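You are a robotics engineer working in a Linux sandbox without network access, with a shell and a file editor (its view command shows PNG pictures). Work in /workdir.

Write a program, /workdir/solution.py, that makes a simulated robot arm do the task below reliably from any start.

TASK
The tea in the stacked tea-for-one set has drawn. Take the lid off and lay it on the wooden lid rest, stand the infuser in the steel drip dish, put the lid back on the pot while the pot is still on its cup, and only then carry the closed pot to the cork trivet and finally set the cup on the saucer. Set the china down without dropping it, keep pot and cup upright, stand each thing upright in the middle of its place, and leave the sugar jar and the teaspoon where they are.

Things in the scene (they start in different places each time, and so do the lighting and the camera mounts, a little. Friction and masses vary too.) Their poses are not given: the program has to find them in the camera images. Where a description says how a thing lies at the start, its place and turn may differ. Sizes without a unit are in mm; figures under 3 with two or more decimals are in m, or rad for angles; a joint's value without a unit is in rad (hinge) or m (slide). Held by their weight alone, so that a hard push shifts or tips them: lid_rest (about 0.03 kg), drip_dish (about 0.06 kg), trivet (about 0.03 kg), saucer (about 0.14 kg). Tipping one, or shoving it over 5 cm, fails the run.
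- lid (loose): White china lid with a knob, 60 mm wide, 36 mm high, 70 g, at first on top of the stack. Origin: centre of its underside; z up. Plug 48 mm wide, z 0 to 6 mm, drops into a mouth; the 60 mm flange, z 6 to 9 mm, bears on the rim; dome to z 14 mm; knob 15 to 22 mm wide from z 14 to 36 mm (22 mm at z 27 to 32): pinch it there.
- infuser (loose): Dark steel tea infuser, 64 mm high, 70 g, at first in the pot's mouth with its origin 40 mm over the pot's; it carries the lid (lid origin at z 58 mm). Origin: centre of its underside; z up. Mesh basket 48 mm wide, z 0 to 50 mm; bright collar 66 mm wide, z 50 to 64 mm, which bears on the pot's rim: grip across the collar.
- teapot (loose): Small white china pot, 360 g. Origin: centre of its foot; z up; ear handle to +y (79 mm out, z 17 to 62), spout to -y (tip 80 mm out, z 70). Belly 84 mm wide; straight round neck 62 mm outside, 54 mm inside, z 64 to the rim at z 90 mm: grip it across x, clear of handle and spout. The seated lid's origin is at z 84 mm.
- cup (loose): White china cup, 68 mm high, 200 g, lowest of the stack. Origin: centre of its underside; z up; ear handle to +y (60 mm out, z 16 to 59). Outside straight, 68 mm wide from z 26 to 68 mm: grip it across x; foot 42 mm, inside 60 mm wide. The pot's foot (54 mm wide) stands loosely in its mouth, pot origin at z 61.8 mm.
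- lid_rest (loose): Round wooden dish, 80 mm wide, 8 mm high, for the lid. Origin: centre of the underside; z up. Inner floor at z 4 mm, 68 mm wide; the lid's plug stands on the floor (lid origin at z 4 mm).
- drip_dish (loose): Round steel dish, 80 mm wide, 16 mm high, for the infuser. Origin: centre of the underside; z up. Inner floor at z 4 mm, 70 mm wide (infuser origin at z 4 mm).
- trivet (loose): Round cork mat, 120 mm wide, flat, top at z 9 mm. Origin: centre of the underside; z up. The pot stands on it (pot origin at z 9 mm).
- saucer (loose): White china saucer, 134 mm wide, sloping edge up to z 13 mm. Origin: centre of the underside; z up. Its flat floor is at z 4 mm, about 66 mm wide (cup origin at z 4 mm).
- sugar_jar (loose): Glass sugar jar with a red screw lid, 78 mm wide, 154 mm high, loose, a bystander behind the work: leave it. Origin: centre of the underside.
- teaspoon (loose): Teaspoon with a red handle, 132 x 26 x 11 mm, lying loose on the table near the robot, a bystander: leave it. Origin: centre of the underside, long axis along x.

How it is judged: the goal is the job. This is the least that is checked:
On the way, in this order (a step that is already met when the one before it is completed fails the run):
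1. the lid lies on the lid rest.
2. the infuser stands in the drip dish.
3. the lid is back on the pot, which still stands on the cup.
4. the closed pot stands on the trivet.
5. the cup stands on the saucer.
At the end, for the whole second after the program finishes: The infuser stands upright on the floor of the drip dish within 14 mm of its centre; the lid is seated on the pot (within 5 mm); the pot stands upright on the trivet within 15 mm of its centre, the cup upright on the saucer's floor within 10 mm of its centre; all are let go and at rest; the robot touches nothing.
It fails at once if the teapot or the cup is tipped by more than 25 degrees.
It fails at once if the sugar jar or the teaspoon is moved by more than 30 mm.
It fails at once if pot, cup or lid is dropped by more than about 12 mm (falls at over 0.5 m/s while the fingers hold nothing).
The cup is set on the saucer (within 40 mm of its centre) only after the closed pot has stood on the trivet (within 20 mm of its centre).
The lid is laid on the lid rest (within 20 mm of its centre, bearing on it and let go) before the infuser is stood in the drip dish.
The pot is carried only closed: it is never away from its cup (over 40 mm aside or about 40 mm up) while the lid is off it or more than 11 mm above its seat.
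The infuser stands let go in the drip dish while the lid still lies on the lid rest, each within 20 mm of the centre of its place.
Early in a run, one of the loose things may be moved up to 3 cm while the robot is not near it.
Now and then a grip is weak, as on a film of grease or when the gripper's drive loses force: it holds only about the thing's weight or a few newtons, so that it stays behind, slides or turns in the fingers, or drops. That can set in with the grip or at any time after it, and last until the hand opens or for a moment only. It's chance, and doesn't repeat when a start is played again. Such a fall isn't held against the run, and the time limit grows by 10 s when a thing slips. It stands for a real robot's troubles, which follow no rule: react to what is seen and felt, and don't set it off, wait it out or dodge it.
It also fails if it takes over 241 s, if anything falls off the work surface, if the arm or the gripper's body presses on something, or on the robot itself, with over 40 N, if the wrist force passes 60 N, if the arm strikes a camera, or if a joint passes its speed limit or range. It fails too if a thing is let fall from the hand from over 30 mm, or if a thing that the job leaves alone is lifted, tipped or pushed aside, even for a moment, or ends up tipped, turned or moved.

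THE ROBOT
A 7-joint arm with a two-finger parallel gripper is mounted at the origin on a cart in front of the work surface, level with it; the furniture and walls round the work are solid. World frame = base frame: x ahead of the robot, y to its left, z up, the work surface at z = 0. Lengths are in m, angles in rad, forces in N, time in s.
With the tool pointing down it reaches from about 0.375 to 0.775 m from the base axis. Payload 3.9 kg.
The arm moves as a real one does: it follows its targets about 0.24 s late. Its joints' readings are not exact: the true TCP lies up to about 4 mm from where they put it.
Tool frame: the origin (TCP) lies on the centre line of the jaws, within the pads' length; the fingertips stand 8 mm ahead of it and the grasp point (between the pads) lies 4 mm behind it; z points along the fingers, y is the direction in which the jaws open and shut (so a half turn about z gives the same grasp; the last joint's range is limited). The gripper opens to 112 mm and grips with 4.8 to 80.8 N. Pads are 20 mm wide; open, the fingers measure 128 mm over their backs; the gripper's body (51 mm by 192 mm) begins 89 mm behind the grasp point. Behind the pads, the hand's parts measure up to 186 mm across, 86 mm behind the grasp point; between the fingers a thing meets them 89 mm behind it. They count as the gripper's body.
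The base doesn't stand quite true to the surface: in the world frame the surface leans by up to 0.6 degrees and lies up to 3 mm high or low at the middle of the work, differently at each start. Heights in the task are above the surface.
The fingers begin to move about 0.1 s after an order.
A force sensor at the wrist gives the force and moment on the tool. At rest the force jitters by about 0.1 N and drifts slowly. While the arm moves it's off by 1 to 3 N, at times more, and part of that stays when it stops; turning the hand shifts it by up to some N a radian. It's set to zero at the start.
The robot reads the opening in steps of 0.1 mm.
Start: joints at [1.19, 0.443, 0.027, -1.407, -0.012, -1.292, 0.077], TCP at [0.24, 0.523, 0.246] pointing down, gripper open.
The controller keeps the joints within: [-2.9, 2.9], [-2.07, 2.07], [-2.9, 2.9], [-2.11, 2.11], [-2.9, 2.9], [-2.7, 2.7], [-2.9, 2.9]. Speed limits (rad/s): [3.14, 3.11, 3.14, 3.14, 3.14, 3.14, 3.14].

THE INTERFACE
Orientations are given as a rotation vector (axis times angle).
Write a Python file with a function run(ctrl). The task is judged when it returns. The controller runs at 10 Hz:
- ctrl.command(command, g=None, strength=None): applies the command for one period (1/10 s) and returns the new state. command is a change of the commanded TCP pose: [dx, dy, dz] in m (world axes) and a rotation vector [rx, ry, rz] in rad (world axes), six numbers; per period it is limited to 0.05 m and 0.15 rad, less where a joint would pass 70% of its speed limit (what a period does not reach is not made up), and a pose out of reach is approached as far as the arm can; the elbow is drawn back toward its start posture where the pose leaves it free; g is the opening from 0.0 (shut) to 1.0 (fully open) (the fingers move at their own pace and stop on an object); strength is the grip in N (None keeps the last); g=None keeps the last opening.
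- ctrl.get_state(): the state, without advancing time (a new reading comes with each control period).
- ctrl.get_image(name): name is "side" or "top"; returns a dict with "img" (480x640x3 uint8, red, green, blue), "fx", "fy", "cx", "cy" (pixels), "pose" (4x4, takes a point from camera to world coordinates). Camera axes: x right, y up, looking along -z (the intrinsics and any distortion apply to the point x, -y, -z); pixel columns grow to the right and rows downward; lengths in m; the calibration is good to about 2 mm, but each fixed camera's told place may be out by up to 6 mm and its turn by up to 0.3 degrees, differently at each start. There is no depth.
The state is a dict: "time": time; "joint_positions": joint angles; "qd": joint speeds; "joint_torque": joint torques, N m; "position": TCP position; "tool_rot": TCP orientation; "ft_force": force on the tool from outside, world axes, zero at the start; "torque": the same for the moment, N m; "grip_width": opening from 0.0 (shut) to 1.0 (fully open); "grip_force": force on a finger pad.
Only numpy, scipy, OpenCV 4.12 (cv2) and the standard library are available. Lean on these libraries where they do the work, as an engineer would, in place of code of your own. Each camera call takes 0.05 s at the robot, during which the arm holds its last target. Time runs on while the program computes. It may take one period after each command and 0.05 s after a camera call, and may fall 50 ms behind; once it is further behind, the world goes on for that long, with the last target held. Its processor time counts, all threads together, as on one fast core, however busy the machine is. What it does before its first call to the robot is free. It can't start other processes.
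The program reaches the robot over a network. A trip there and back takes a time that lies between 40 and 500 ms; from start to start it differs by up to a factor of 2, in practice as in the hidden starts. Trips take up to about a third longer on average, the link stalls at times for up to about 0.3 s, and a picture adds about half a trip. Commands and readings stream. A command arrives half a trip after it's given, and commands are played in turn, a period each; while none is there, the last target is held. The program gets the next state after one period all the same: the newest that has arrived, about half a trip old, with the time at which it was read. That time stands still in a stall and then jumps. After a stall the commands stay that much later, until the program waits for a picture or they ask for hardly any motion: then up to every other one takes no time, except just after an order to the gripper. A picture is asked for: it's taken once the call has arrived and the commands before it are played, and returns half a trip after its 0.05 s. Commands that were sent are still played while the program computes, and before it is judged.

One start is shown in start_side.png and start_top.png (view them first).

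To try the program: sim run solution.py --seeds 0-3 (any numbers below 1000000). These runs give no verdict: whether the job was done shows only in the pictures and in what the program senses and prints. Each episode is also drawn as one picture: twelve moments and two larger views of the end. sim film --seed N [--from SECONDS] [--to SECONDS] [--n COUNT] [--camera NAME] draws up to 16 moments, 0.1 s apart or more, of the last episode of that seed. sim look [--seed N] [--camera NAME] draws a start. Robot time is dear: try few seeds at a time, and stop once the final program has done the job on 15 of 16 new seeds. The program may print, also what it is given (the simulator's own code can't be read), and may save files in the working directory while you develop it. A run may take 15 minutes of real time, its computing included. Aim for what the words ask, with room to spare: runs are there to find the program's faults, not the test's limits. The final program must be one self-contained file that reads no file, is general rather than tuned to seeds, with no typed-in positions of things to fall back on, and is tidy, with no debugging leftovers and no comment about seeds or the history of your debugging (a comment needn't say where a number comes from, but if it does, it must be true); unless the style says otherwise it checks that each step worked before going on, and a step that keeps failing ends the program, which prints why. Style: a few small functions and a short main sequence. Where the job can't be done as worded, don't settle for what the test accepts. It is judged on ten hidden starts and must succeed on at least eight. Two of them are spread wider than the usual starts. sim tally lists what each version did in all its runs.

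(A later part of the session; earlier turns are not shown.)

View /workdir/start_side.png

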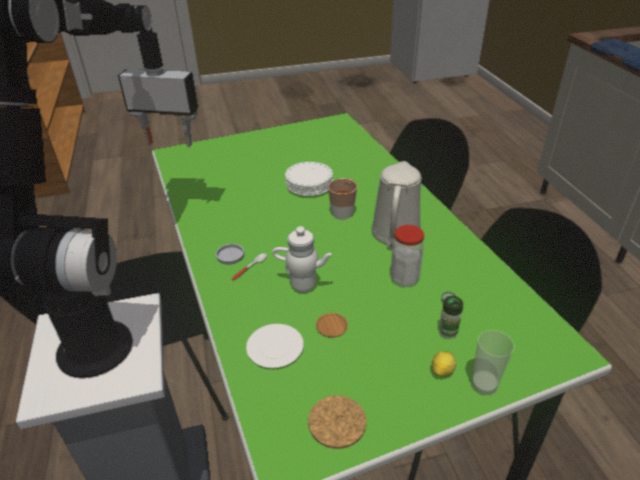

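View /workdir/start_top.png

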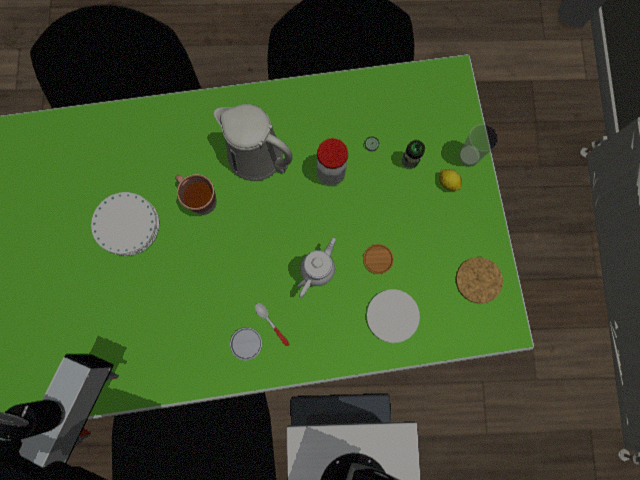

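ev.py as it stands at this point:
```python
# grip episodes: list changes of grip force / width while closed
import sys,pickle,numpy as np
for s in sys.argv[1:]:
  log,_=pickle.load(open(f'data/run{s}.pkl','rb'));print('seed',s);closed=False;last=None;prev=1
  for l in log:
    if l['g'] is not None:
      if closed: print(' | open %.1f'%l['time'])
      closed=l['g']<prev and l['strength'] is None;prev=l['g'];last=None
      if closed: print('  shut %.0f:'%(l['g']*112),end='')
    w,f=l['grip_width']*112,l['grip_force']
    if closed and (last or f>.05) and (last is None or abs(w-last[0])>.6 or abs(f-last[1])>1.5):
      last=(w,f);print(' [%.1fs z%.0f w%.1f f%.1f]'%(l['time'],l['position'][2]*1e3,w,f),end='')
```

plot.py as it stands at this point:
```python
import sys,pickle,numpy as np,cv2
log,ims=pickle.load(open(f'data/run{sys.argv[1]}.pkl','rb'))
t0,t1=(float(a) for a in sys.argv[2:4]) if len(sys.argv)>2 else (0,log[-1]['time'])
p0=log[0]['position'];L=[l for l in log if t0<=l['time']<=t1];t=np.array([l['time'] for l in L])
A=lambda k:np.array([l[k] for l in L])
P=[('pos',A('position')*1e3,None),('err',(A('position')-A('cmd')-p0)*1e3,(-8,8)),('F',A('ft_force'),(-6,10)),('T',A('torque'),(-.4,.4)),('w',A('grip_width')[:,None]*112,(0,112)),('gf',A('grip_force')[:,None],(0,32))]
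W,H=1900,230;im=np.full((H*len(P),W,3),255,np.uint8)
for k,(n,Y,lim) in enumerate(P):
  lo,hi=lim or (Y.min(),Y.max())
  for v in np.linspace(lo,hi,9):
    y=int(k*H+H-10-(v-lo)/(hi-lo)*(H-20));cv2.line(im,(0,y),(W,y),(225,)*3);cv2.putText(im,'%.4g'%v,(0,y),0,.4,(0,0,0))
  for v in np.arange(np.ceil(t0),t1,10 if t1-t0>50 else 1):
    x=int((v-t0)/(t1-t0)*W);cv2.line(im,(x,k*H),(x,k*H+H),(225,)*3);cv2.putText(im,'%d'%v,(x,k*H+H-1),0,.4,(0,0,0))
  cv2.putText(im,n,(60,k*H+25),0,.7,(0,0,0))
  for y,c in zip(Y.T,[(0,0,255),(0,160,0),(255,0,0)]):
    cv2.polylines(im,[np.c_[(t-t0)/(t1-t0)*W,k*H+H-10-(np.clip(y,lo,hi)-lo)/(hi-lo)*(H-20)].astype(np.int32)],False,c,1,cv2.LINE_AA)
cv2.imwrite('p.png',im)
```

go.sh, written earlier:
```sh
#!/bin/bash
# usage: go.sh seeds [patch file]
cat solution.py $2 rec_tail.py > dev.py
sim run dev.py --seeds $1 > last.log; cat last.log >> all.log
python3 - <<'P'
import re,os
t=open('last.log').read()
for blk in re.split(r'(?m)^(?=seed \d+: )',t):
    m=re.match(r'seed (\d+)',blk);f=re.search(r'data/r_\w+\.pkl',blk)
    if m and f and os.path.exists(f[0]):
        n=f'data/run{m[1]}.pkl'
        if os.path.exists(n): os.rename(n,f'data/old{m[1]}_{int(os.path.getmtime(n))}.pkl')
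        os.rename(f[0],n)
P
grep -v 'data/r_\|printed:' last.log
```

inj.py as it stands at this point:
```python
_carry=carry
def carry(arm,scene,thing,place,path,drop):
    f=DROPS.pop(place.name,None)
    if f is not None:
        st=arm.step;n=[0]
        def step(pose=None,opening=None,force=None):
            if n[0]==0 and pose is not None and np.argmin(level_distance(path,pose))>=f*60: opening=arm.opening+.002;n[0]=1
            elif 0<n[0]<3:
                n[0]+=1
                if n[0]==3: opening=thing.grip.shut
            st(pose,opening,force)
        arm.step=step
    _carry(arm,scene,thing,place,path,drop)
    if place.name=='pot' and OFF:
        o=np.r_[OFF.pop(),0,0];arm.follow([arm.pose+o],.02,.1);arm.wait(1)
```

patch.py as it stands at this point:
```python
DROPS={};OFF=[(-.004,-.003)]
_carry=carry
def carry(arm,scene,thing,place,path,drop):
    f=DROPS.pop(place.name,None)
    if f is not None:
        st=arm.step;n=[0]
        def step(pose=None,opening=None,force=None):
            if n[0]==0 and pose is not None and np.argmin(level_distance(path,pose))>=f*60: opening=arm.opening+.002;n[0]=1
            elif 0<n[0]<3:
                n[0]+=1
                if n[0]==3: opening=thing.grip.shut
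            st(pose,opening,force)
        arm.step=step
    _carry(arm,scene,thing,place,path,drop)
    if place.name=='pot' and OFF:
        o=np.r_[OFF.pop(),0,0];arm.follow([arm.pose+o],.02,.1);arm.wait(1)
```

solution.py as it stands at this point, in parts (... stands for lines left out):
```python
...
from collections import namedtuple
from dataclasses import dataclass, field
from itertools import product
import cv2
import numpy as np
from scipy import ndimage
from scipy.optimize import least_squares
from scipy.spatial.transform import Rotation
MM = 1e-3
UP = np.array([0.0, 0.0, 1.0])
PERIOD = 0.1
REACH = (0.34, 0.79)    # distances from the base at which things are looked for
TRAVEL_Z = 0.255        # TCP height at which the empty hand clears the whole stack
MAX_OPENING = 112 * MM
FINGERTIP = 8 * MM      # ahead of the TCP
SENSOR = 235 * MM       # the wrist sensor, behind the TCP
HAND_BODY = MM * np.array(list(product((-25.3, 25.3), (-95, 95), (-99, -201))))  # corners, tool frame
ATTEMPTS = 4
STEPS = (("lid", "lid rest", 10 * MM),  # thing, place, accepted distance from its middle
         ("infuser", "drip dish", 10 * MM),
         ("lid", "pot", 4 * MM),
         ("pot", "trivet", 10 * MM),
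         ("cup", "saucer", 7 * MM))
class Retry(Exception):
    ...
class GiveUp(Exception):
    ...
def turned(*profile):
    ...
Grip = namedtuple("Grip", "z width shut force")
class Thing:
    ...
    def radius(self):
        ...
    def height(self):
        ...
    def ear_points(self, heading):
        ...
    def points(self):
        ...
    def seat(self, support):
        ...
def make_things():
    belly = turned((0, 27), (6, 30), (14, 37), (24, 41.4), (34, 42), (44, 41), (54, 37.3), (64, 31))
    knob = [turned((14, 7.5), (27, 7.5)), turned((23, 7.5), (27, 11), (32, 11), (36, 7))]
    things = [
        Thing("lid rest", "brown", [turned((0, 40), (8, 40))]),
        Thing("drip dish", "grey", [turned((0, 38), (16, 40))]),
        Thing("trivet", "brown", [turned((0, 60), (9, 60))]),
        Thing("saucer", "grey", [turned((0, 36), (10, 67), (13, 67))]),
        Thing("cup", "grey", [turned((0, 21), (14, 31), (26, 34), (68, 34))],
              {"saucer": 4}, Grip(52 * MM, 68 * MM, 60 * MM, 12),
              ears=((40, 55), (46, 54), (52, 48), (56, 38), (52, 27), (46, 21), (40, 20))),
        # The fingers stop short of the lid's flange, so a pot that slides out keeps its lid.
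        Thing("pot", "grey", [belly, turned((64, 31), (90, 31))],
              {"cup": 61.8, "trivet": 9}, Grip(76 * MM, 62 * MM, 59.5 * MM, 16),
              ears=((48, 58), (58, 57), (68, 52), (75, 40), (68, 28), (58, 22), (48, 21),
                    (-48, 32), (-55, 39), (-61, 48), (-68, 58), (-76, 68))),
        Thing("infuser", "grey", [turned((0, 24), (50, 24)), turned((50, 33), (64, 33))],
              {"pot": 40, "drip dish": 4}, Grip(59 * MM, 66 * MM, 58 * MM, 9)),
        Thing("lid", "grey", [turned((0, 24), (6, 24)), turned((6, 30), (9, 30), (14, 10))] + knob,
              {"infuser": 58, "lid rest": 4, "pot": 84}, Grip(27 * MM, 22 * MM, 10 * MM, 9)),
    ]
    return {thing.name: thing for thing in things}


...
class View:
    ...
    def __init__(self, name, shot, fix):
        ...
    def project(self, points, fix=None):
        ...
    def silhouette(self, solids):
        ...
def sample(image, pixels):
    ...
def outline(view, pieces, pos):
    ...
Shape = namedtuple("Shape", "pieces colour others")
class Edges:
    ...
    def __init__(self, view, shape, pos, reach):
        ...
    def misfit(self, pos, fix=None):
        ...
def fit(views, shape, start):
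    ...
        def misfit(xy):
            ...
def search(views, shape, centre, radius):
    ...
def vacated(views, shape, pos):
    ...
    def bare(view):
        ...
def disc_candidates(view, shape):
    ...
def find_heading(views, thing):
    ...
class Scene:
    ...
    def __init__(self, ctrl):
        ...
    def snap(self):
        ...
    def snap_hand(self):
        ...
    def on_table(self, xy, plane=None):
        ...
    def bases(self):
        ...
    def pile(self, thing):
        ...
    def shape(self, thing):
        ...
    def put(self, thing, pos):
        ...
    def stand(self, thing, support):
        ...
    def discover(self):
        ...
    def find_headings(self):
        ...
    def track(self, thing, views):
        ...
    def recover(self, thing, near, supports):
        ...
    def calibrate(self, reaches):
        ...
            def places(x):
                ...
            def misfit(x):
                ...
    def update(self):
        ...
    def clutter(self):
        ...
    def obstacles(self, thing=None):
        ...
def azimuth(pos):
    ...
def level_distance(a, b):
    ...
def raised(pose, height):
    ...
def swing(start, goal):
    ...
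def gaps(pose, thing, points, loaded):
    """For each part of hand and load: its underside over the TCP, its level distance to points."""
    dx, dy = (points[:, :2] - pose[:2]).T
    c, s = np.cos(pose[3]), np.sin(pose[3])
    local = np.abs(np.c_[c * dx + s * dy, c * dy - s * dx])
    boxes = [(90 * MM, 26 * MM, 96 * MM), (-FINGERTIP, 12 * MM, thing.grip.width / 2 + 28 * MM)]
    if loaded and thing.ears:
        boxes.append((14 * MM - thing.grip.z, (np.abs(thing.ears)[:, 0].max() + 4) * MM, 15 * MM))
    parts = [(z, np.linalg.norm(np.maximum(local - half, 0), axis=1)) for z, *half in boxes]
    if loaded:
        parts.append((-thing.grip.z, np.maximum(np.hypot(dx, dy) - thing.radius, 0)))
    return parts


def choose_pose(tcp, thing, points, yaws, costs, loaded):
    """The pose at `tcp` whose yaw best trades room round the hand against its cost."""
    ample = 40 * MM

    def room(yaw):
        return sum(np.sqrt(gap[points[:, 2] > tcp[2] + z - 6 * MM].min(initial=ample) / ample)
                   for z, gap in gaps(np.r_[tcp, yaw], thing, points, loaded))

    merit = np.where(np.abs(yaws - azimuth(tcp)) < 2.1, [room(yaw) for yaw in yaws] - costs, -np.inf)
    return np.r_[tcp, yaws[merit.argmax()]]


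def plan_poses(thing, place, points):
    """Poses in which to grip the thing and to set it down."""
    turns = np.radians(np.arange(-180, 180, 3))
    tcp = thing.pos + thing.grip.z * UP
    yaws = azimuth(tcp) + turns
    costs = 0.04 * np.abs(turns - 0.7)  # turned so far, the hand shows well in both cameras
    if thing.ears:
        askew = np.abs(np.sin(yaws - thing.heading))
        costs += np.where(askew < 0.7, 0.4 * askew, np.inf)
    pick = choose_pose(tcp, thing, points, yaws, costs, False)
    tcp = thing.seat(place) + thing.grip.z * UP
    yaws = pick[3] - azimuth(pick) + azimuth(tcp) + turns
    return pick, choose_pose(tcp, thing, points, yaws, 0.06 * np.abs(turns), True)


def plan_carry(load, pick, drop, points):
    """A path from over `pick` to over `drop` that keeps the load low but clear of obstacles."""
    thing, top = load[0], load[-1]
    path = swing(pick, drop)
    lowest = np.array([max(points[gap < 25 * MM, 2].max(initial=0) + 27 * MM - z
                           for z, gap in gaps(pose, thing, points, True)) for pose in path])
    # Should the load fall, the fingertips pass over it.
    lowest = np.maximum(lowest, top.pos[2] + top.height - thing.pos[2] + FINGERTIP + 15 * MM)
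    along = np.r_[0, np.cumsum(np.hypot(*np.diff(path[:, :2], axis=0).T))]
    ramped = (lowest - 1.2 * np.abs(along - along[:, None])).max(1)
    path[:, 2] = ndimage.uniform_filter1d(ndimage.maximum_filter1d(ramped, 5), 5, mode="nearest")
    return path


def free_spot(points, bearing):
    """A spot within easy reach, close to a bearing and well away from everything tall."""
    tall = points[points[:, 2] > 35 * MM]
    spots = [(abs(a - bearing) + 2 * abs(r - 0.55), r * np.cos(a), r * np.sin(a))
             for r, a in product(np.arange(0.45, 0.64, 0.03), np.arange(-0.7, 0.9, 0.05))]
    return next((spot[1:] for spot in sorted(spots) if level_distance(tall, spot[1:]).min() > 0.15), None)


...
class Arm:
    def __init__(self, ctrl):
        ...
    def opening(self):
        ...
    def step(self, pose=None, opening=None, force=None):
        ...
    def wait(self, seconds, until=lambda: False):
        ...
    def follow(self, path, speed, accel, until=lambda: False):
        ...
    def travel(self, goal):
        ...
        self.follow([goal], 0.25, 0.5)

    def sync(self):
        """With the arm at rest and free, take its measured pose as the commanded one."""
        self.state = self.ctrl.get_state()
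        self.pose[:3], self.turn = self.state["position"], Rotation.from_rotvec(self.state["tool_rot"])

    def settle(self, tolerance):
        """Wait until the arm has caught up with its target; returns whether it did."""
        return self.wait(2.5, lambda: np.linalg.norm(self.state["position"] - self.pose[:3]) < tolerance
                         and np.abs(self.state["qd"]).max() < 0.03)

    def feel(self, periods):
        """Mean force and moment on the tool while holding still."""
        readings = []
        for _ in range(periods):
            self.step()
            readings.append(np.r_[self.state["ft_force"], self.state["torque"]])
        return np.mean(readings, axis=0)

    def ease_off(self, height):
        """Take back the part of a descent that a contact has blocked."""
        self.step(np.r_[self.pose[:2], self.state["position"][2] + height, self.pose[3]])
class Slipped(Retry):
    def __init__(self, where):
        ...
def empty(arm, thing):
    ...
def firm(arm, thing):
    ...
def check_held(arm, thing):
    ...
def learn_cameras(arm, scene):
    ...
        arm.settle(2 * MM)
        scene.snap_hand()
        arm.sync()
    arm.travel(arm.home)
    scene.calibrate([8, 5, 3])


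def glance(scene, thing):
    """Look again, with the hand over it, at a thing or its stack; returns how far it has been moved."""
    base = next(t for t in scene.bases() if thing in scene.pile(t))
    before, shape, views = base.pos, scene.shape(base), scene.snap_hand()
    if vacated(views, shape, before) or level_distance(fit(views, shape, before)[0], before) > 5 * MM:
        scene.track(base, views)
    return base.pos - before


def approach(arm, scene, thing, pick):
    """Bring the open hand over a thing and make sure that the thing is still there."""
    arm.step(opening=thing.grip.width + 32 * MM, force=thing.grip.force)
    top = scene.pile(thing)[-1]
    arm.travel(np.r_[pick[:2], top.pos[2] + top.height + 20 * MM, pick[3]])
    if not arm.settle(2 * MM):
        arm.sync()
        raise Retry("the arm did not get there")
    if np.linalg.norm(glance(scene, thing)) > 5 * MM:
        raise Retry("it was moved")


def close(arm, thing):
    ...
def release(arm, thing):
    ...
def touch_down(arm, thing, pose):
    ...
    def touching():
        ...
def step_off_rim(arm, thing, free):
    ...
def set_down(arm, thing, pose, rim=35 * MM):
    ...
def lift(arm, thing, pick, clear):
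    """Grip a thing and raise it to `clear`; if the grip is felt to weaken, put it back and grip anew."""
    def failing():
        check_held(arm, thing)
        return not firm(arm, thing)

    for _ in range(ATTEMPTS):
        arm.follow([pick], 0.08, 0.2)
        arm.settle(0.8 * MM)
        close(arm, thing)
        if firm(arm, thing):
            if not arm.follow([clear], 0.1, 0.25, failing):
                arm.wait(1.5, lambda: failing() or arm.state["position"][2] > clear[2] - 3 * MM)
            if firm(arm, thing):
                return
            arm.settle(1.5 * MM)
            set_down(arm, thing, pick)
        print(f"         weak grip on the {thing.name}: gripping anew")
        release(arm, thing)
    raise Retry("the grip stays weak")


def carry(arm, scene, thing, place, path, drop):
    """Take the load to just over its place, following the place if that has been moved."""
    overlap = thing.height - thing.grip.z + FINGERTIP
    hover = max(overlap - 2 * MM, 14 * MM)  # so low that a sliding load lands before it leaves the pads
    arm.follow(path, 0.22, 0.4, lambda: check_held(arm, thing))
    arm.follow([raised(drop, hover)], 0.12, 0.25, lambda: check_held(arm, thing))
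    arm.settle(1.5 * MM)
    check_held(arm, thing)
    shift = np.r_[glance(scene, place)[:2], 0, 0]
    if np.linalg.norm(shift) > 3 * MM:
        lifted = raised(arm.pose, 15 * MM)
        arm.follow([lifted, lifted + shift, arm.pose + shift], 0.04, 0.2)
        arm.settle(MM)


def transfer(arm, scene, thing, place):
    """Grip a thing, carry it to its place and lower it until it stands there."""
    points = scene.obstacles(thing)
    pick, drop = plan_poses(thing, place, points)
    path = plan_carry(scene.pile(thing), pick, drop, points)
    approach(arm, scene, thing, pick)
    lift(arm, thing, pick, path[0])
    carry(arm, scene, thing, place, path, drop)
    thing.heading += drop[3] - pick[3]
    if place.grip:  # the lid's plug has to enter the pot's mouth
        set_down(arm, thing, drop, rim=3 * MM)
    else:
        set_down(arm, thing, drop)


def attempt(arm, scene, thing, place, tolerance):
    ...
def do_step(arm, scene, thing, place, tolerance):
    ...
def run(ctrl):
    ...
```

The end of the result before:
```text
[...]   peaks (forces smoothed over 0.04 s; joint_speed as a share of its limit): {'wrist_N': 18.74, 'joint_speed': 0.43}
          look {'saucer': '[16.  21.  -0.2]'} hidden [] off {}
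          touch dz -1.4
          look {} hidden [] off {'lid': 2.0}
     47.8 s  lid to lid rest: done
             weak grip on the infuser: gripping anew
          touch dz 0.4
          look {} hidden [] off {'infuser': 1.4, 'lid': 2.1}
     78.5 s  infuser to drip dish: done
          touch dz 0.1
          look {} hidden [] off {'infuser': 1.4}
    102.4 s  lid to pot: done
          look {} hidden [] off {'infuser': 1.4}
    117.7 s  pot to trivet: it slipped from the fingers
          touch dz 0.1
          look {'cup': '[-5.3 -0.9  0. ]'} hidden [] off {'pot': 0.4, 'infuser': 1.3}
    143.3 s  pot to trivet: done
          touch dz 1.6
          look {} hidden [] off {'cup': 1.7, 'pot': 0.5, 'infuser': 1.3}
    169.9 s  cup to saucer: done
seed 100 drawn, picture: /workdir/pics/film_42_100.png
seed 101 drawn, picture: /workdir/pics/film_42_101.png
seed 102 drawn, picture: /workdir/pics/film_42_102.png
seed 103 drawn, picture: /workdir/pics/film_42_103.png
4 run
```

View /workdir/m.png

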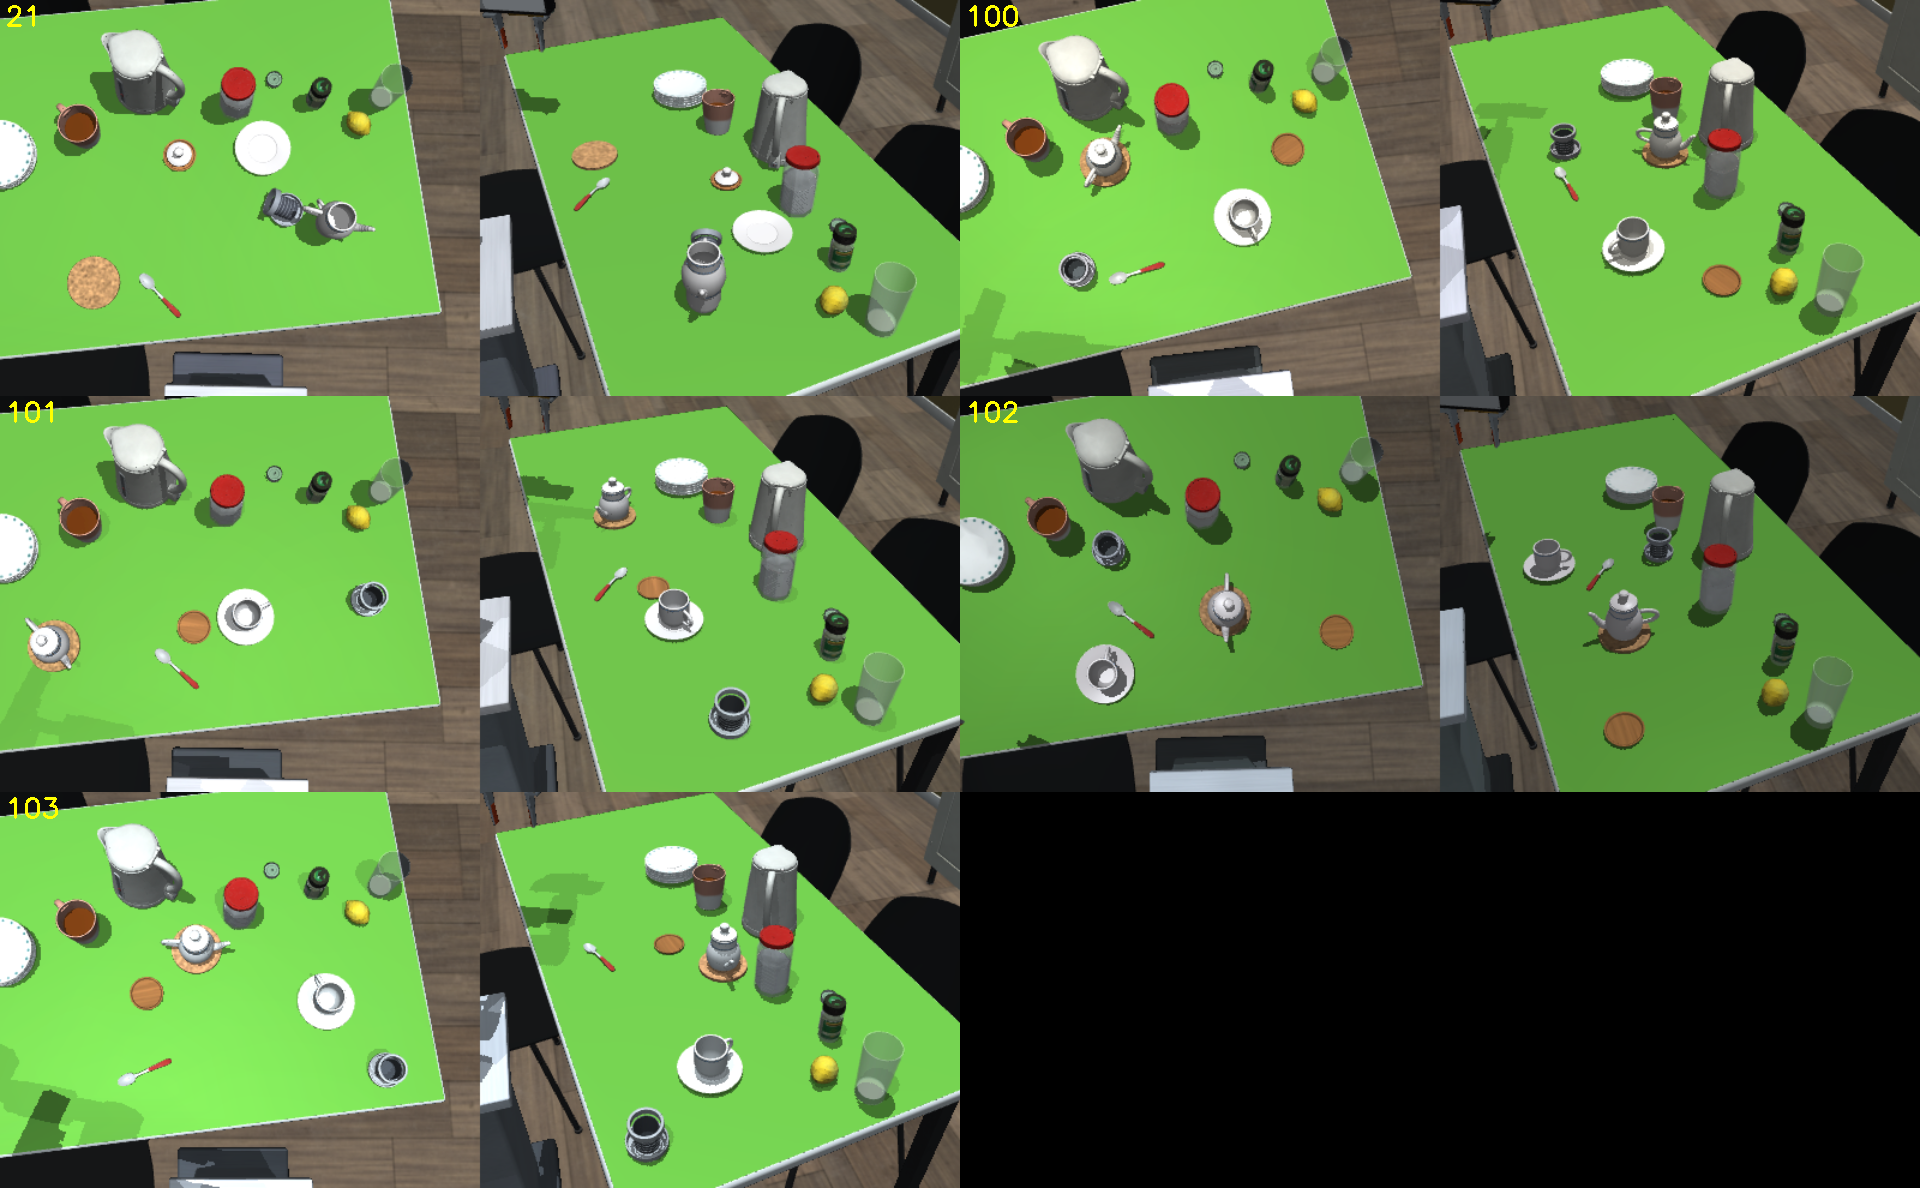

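```bash
cd /workdir; python3 ev.py 21 103; python3 plot.py 21 65 84; sim film --seed 21 --from 68 --to 83 --n 16 --camera side; python3 - <<'E'
import pickle,numpy as np
np.set_printoptions(suppress=True,precision=3,linewidth=200)
log,_=pickle.load(open('data/run100.pkl','rb'));p0=log[0]['position']
for l in log:
  if 27.5<l['time']<31.6: print('%.1f'%l['time'],((l['position']-l['cmd']-p0)*1e3).round(1),l['qd'],l['joint_positions'][2].round(3))
E
```

View /workdir/p.png

```text
seed 21
  shut 50: | open 33.0
  shut 10: [41.8s z187 w20.5 f9.0] | open 54.9
  shut 58: [69.4s z159 w66.9 f9.0] | open 80.5
  shut 58: | open 93.8
  shut 58: | open 107.2
  shut 58: | open 120.9
seed 103
  shut 10: [31.9s z181 w20.5 f9.0] | open 44.1
  shut 58: [56.9s z154 w66.6 f9.0] [57.0s z154 w64.4 f1.6] | open 57.2
  shut 58: [58.9s z154 w64.2 f9.0] | open 73.5
  shut 10: [87.9s z26 w20.5 f9.0] | open 99.2
  shut 60: [112.0s z133 w60.8 f15.8] [113.5s z154 w60.1 f11.8] [113.5s z158 w59.7 f0.0] | open 114.4
  shut 60: [127.3s z133 w60.9 f1.1] [127.4s z133 w60.8 f16.0] | open 139.5
  shut 60: [152.5s z47 w66.3 f12.0] | open 165.4
picture: /workdir/pics/part_0_21.png
27.6 [16.2 25.9 40.1] [-0.351  0.005 -0.     0.013  0.001 -0.005 -0.12 ] -0.201
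27.7 [ 8.1 13.2 44.9] [-0.251  0.002  0.     0.001 -0.001  0.    -0.07 ] -0.201
27.8 [ 2.9  4.2 43.5] [-0.122  0.013  0.099 -0.053 -0.005  0.108 -0.018] -0.195
27.9 [ 2.8  2.3 38.8] [-0.079  0.03   0.1   -0.159 -0.046  0.194 -0.006] -0.187
28.0 [ 1.7  1.5 25.6] [-0.052  0.054  0.082 -0.204 -0.034  0.241 -0.   ] -0.176
28.0 [ 1.2  1.3 19.1] [-0.049  0.051  0.078 -0.186 -0.033  0.224 -0.   ] -0.172
28.1 [ 0.9  1.2 13.4] [-0.046  0.04   0.075 -0.157 -0.034  0.193 -0.   ] -0.167
28.3 [0.4 0.8 4. ] [-0.045 -0.001  0.072 -0.063 -0.04   0.075  0.031] -0.155
28.3 [0.3 0.5 2.3] [-0.044  0.001  0.072 -0.044 -0.042  0.047  0.031] -0.149
28.5 [ 0.2  0.5 -0. ] [-0.042 -0.     0.069 -0.026 -0.039  0.017  0.03 ] -0.139
28.6 [ 0.1  0.4 -1.1] [-0.039  0.     0.067 -0.021 -0.038  0.012  0.029] -0.133
28.6 [-0.   0.4 -1.7] [-0.04   0.     0.065 -0.019 -0.038  0.007  0.028] -0.13
28.7 [-0.1  0.4 -2.6] [-0.038 -0.007  0.063 -0.018 -0.035  0.005  0.026] -0.124
28.9 [-0.1  0.4 -1.9] [-0.036 -0.033  0.059 -0.012 -0.034  0.004  0.025] -0.116
28.9 [ 0.   0.3 -0.9] [-0.035 -0.031  0.057 -0.014 -0.033  0.005  0.025] -0.111
29.0 [ 0.1  0.3 -0.2] [-0.033 -0.025  0.056 -0.013 -0.033  0.002  0.024] -0.107
29.1 [0.2 0.3 0.3] [-0.032 -0.018  0.054 -0.012 -0.032  0.003  0.022] -0.101
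29.3 [0.2 0.3 0.5] [-0.031 -0.012  0.051 -0.011 -0.029  0.001  0.021] -0.094
29.4 [0.2 0.2 0.6] [-0.03  -0.011  0.048 -0.01  -0.027  0.002  0.021] -0.088
29.4 [0.2 0.3 0.5] [-0.03  -0.011  0.047 -0.011 -0.027  0.002  0.019] -0.085
29.5 [0.2 0.3 0.6] [-0.028 -0.011  0.046 -0.011 -0.026  0.002  0.019] -0.081
29.6 [0.2 0.3 0.6] [-0.027 -0.01   0.044 -0.01  -0.025  0.001  0.018] -0.077
29.7 [0.2 0.3 0.6] [-0.027 -0.01   0.042 -0.009 -0.024  0.     0.018] -0.071
29.9 [0.2 0.3 0.6] [-0.025 -0.009  0.04  -0.009 -0.023  0.001  0.016] -0.066
30.0 [0.2 0.3 0.6] [-0.024 -0.008  0.04  -0.008 -0.021  0.001  0.017] -0.062
30.1 [0.2 0.2 0.6] [-0.023 -0.008  0.037 -0.007 -0.021  0.001  0.015] -0.058
30.2 [0.2 0.3 0.6] [-0.022 -0.008  0.037 -0.007 -0.02   0.001  0.015] -0.054
30.3 [0.2 0.3 0.6] [-0.022 -0.008  0.035 -0.007 -0.019  0.001  0.014] -0.051
30.4 [0.2 0.2 0.6] [-0.021 -0.007  0.033 -0.008 -0.019  0.001  0.014] -0.047
30.5 [ 0.2  0.3 -4.1] [-0.021 -0.006  0.033 -0.008 -0.017  0.001  0.013] -0.044
30.6 [  0.2   0.3 -13.7] [-0.02  -0.005  0.032 -0.007 -0.016  0.002  0.013] -0.041
30.7 [  0.2   0.3 -28. ] [-0.019 -0.006  0.031 -0.006 -0.017  0.001  0.012] -0.037
30.8 [  0.2   0.3 -37.5] [-0.017 -0.006  0.028 -0.007 -0.014  0.003  0.011] -0.035
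30.8 [  0.2   0.3 -42.2] [-0.018 -0.006  0.028 -0.004 -0.015 -0.     0.013] -0.033
30.9 [ -4.1  -6.8 -41.6] [-0.02  -0.02   0.03  -0.    -0.017 -0.001  0.013] -0.03
31.0 [-14.3 -19.9 -38.1] [-0.022 -0.048  0.036  0.097 -0.021 -0.18   0.016] -0.026
31.1 [-26.4 -41.6 -28.9] [-0.027 -0.075  0.041  0.183 -0.026 -0.233  0.018] -0.022
31.2 [-40.9 -71.5 -17. ] [-0.026 -0.07   0.041  0.165 -0.023 -0.217  0.016] -0.018
31.4 [ -57.3 -109.4   -8.3] [-0.008 -0.047  0.038  0.11  -0.024 -0.149  0.026] -0.014
31.5 [ -70.2 -146.2   -2.7] [ 0.027 -0.027  0.053  0.029 -0.038 -0.065  0.071] -0.008
31.6 [ -78.4 -180.7   -1.3] [ 0.155 -0.025  0.074 -0.    -0.037 -0.033  0.114] -0.003
```

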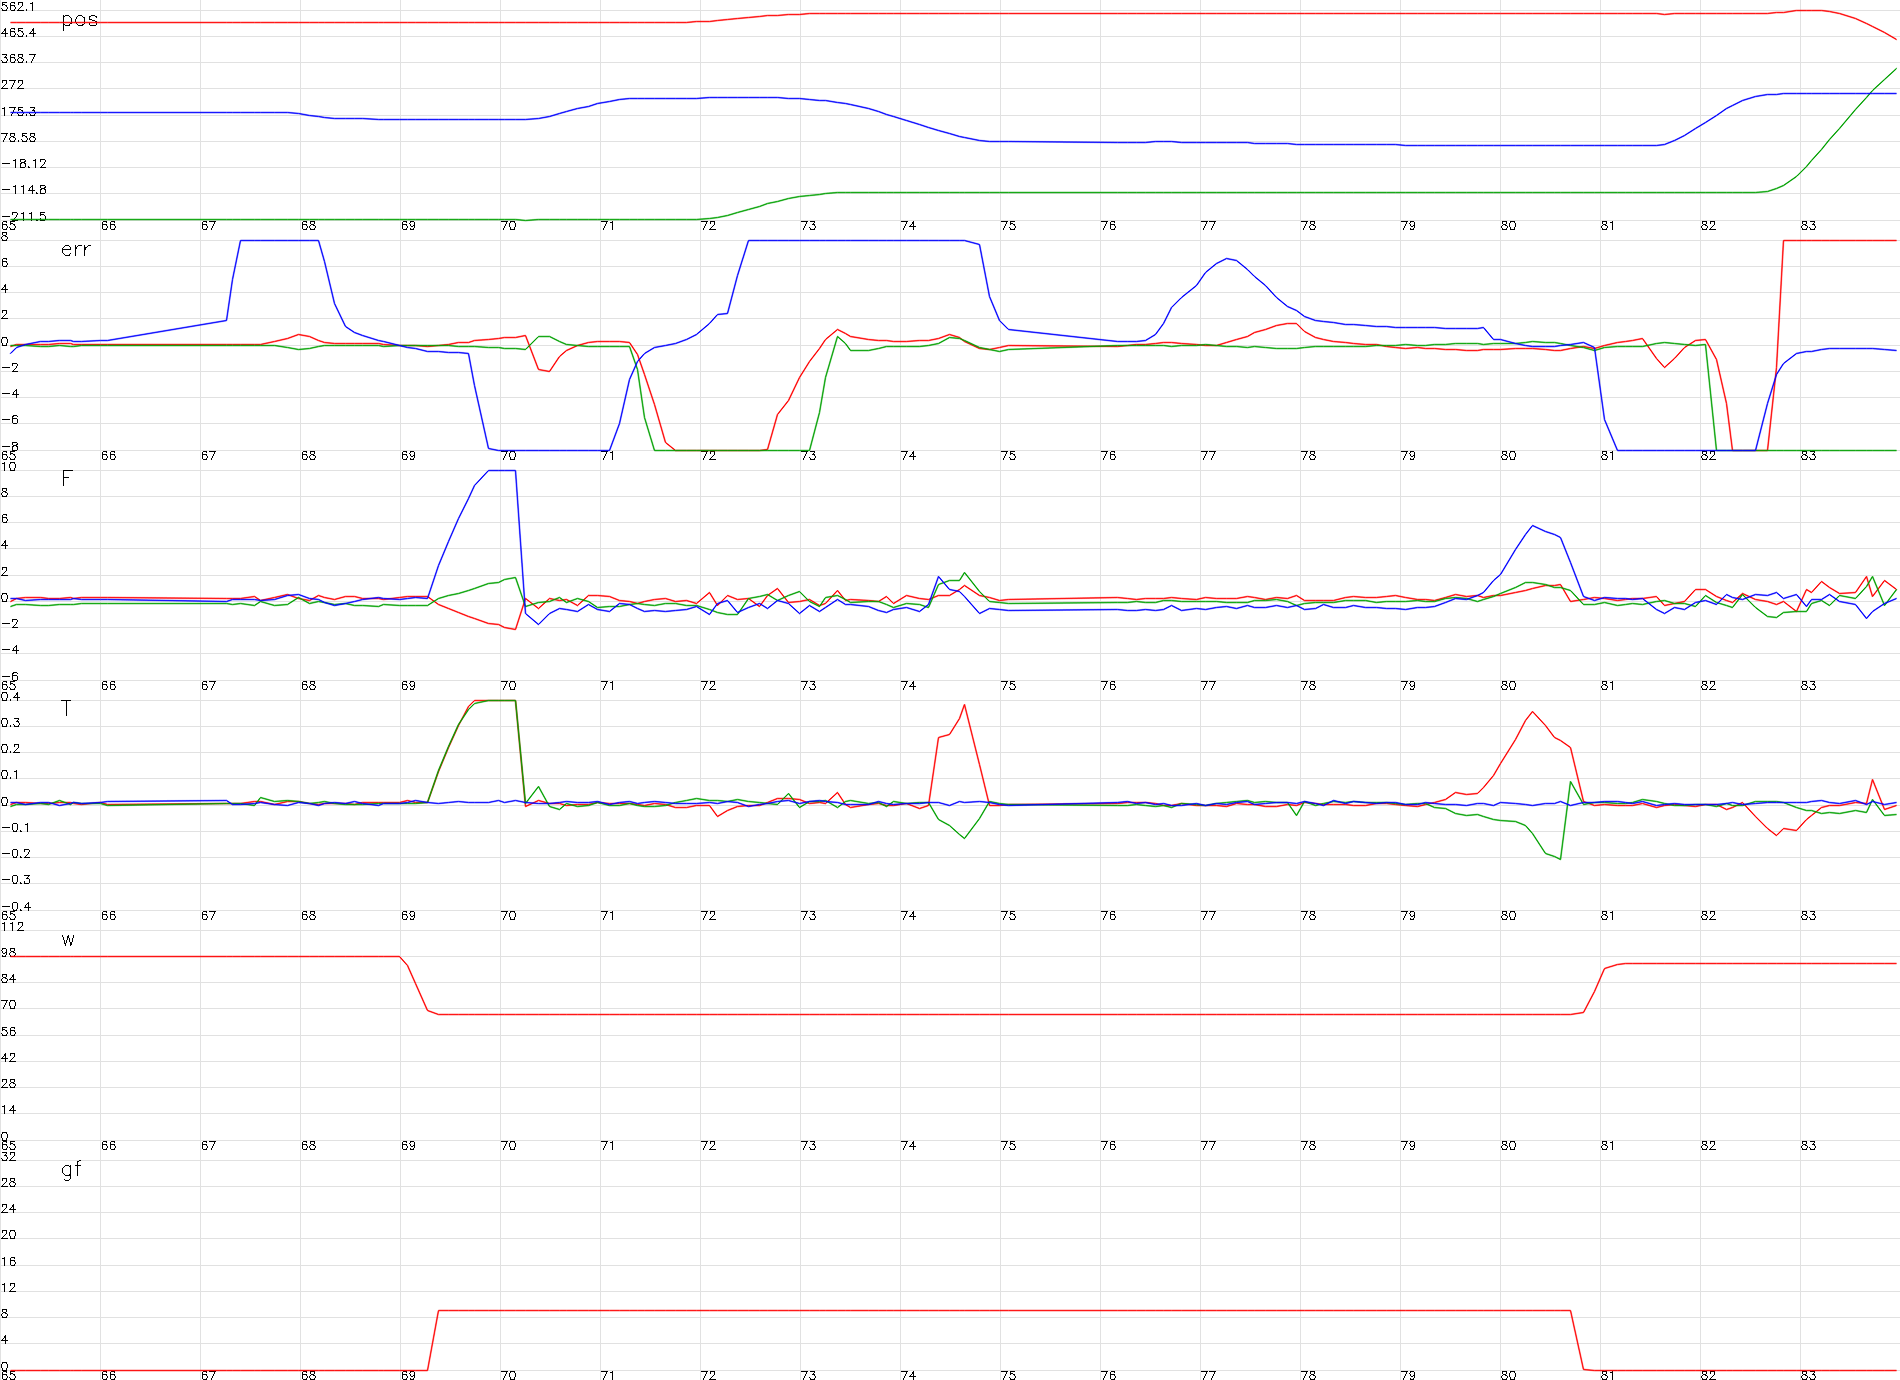

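```bash
cd /workdir; python3 - <<'E'
t=open('solution.py').read()
def rep(a,b):
    global t
    assert t.count(a)==1,a
    t=t.replace(a,b)
def between(a,b,new):
    global t
    t=t[:t.index(a)]+new+t[t.index(b):]
between("def choose_pose(","def plan_poses(",'''def room(pose, thing, points, loaded, ample):
    """Level clearance, up to `ample`, of each part of hand and load on a vertical way down to `pose`."""
    return np.array([gap[points[:, 2] > pose[2] + z - 6 * MM].min(initial=ample)
                     for z, gap in gaps(pose, thing, points, loaded)])


def choose_pose(tcp, thing, points, yaws, costs, loaded):
    """The pose at `tcp` whose yaw best trades room round the hand against its cost."""
    rooms = np.array([room(np.r_[tcp, yaw], thing, points, loaded, 40 * MM) for yaw in yaws])
    merit = np.sqrt(rooms.clip(0) / (40 * MM)).sum(1) - costs
    merit[np.abs(yaws - azimuth(tcp)) > 2.1] = -np.inf  # keeps the last joint well within its range
    return np.r_[tcp, yaws[merit.argmax()]]


''')
rep("np.maximum(np.hypot(dx, dy) - thing.radius, 0)","np.hypot(dx, dy) - thing.radius")
rep("def plan_carry(load, pick, drop, points):","def plan_crossing(load, pick, drop, points):")
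rep("def free_spot(",'''def way_out(thing, support, pose, points):
    """Poses that lead the load from `pose` out from under an overhanging handle or spout, if any."""
    if support and support.grip:  # nested things can only go straight up
        return []
    steps = [r * np.array([np.cos(a), np.sin(a), 0, 0])
             for r, a in product(np.arange(0, 30, 4) * MM, np.radians(np.arange(0, 360, 20)))]
    over_rim = raised(pose, 20 * MM)
    aside = max(steps, key=lambda s: room(over_rim + s, thing, points, True, 12 * MM).min() - np.linalg.norm(s) / 3)
    if not aside.any():
        return []
    within_rim = aside * min(1, 8 * MM / np.linalg.norm(aside))
    return [raised(pose, 8 * MM), raised(pose, 8 * MM) + within_rim, over_rim + within_rim, over_rim + aside]


def plan_route(load, place, pick, drop, points):
    """The legs, each a list of poses, that take the load from `pick` to just over `drop`."""
    thing = load[0]
    leave, enter = way_out(thing, thing.on, pick, points), way_out(thing, place, drop, points)
    crossing = plan_crossing(load, ([pick] + leave)[-1], ([drop] + enter)[-1], points)
    overlap = thing.height - thing.grip.z + FINGERTIP
    hover = raised(drop, max(overlap - 2 * MM, 14 * MM))  # a load that slides out here hardly falls
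    return [[pose] for pose in leave] + [crossing[:1], crossing] + [[pose] for pose in enter[::-1] or [hover]]


def free_spot(''')
between("def carry(","def transfer(",'''def carry(arm, scene, thing, place, route):
    """Take the load to just over its place, following the place if that has been moved."""
    for leg in route:
        speed, accel = (0.22, 0.4) if len(leg) > 1 else (0.12, 0.2)
        arm.follow(leg, speed, accel, lambda: check_held(arm, thing))
        arm.step()
    arm.settle(1.5 * MM)
    check_held(arm, thing)
    shift = np.r_[glance(scene, place), 0]
    if shift.any():
        lifted = raised(arm.pose, 15 * MM)
        arm.follow([lifted, lifted + shift, arm.pose + shift], 0.04, 0.2)
        arm.settle(MM)


''')
rep("    path = plan_carry(scene.pile(thing), pick, drop, points)","    route = plan_route(scene.pile(thing), place, pick, drop, points)")
rep("pick, path[0])","pick, route[0][0])")
rep("carry(arm, scene, thing, place, path, drop)","carry(arm, scene, thing, place, route[1:])")
between("def glance(","def approach(",'''def glance(scene, thing):
    """Look again, with the hand over it, at a thing or its stack; returns how it has been moved."""
    base = next(t for t in scene.bases() if thing in scene.pile(t))
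    before = base.pos
    scene.track(base, scene.snap_hand())
    if level_distance(base.pos, before) < 8 * MM:  # the earlier, unobstructed view is the better one
        scene.put(base, before)
    return base.pos - before


''')
rep("if np.linalg.norm(glance(scene, thing)) > 5 * MM:","if glance(scene, thing).any():")
between("    def settle(","    def feel(",'''    def settle(self, tolerance):
        """Wait until the tool has come to rest at its target; returns whether it did."""
        trail = [self.state["position"]]

        def arrived():
            trail.append(self.state["position"])
            return np.linalg.norm(trail[-1] - self.pose[:3]) < tolerance and np.ptp(trail[-3:], axis=0).max() < 0.6 * MM

        return self.wait(2.5, arrived)

''')
rep("arm.follow([pick], 0.08, 0.2)","arm.follow([pick], 0.06, 0.1)")
rep("58 * MM, 9))","58 * MM, 12))")
open('solution.py','w').write(t)
t=open('inj.py').read().replace("place,path,drop)","place,route)").replace("    f=DROPS","    path=max(route,key=len);f=DROPS");open('inj.py','w').write(t)
open('rec_tail.py','a').write('''_pr=plan_route
def plan_route(load,place,pick,drop,points):
    r=_pr(load,place,pick,drop,points)
    print('      legs',len(r),'room',room(pick,load[0],points,False,.04)*1e3,room(raised(drop,.02),load[0],points,True,.04)*1e3); return r
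''')
E
(echo "DROPS={};OFF=[(-.004,-.003)]"; cat inj.py) > patch.py; ./go.sh 21 patch.py; python3 plot.py 21
```

View /workdir/p.png

```text
seed 21: ran (187.25 s, 2.68 s of it while the program computed)
  peaks (forces smoothed over 0.04 s; joint_speed as a share of its limit): {'wrist_N': 24.89, 'joint_speed': 0.41}
          look {'saucer': '[21.3 -1.3 -0.2]'} hidden [] off {}
          legs 3 room [40. 40.] [40. 40. 40.]
          touch dz 6.4
          look {} hidden [] off {'lid': 1.2}
     46.8 s  lid to lid rest: done
          legs 6 room [40.  0.] [40.  17.6 -3.3]
          touch dz -1.8
          look {} hidden [] off {'infuser': 1.9, 'lid': 1.2}
     78.2 s  infuser to drip dish: done
          legs 3 room [40. 40.] [40. 40. 40.]
          touch dz 5.8
          touch dz 5.0
          touch dz 3.6
          touch dz 0.3
          look {} hidden [] off {'infuser': 1.6}
    126.0 s  lid to pot: done
          legs 3 room [40. 40.] [40. 40. 40. 40.]
          touch dz -1.0
          look {'cup': '[-3.8  1.8  0. ]'} hidden [] off {'pot': 2.5, 'infuser': 1.7}
    154.1 s  pot to trivet: done
          legs 3 room [40.  38.8] [40.  40.  18.8 40. ]
          touch dz -1.1
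          look {} hidden [] off {'cup': 2.7, 'pot': 2.5, 'infuser': 1.0}
    184.5 s  cup to saucer: done
seed 21 drawn, picture: /workdir/pics/film_43_21.png
1 run
```

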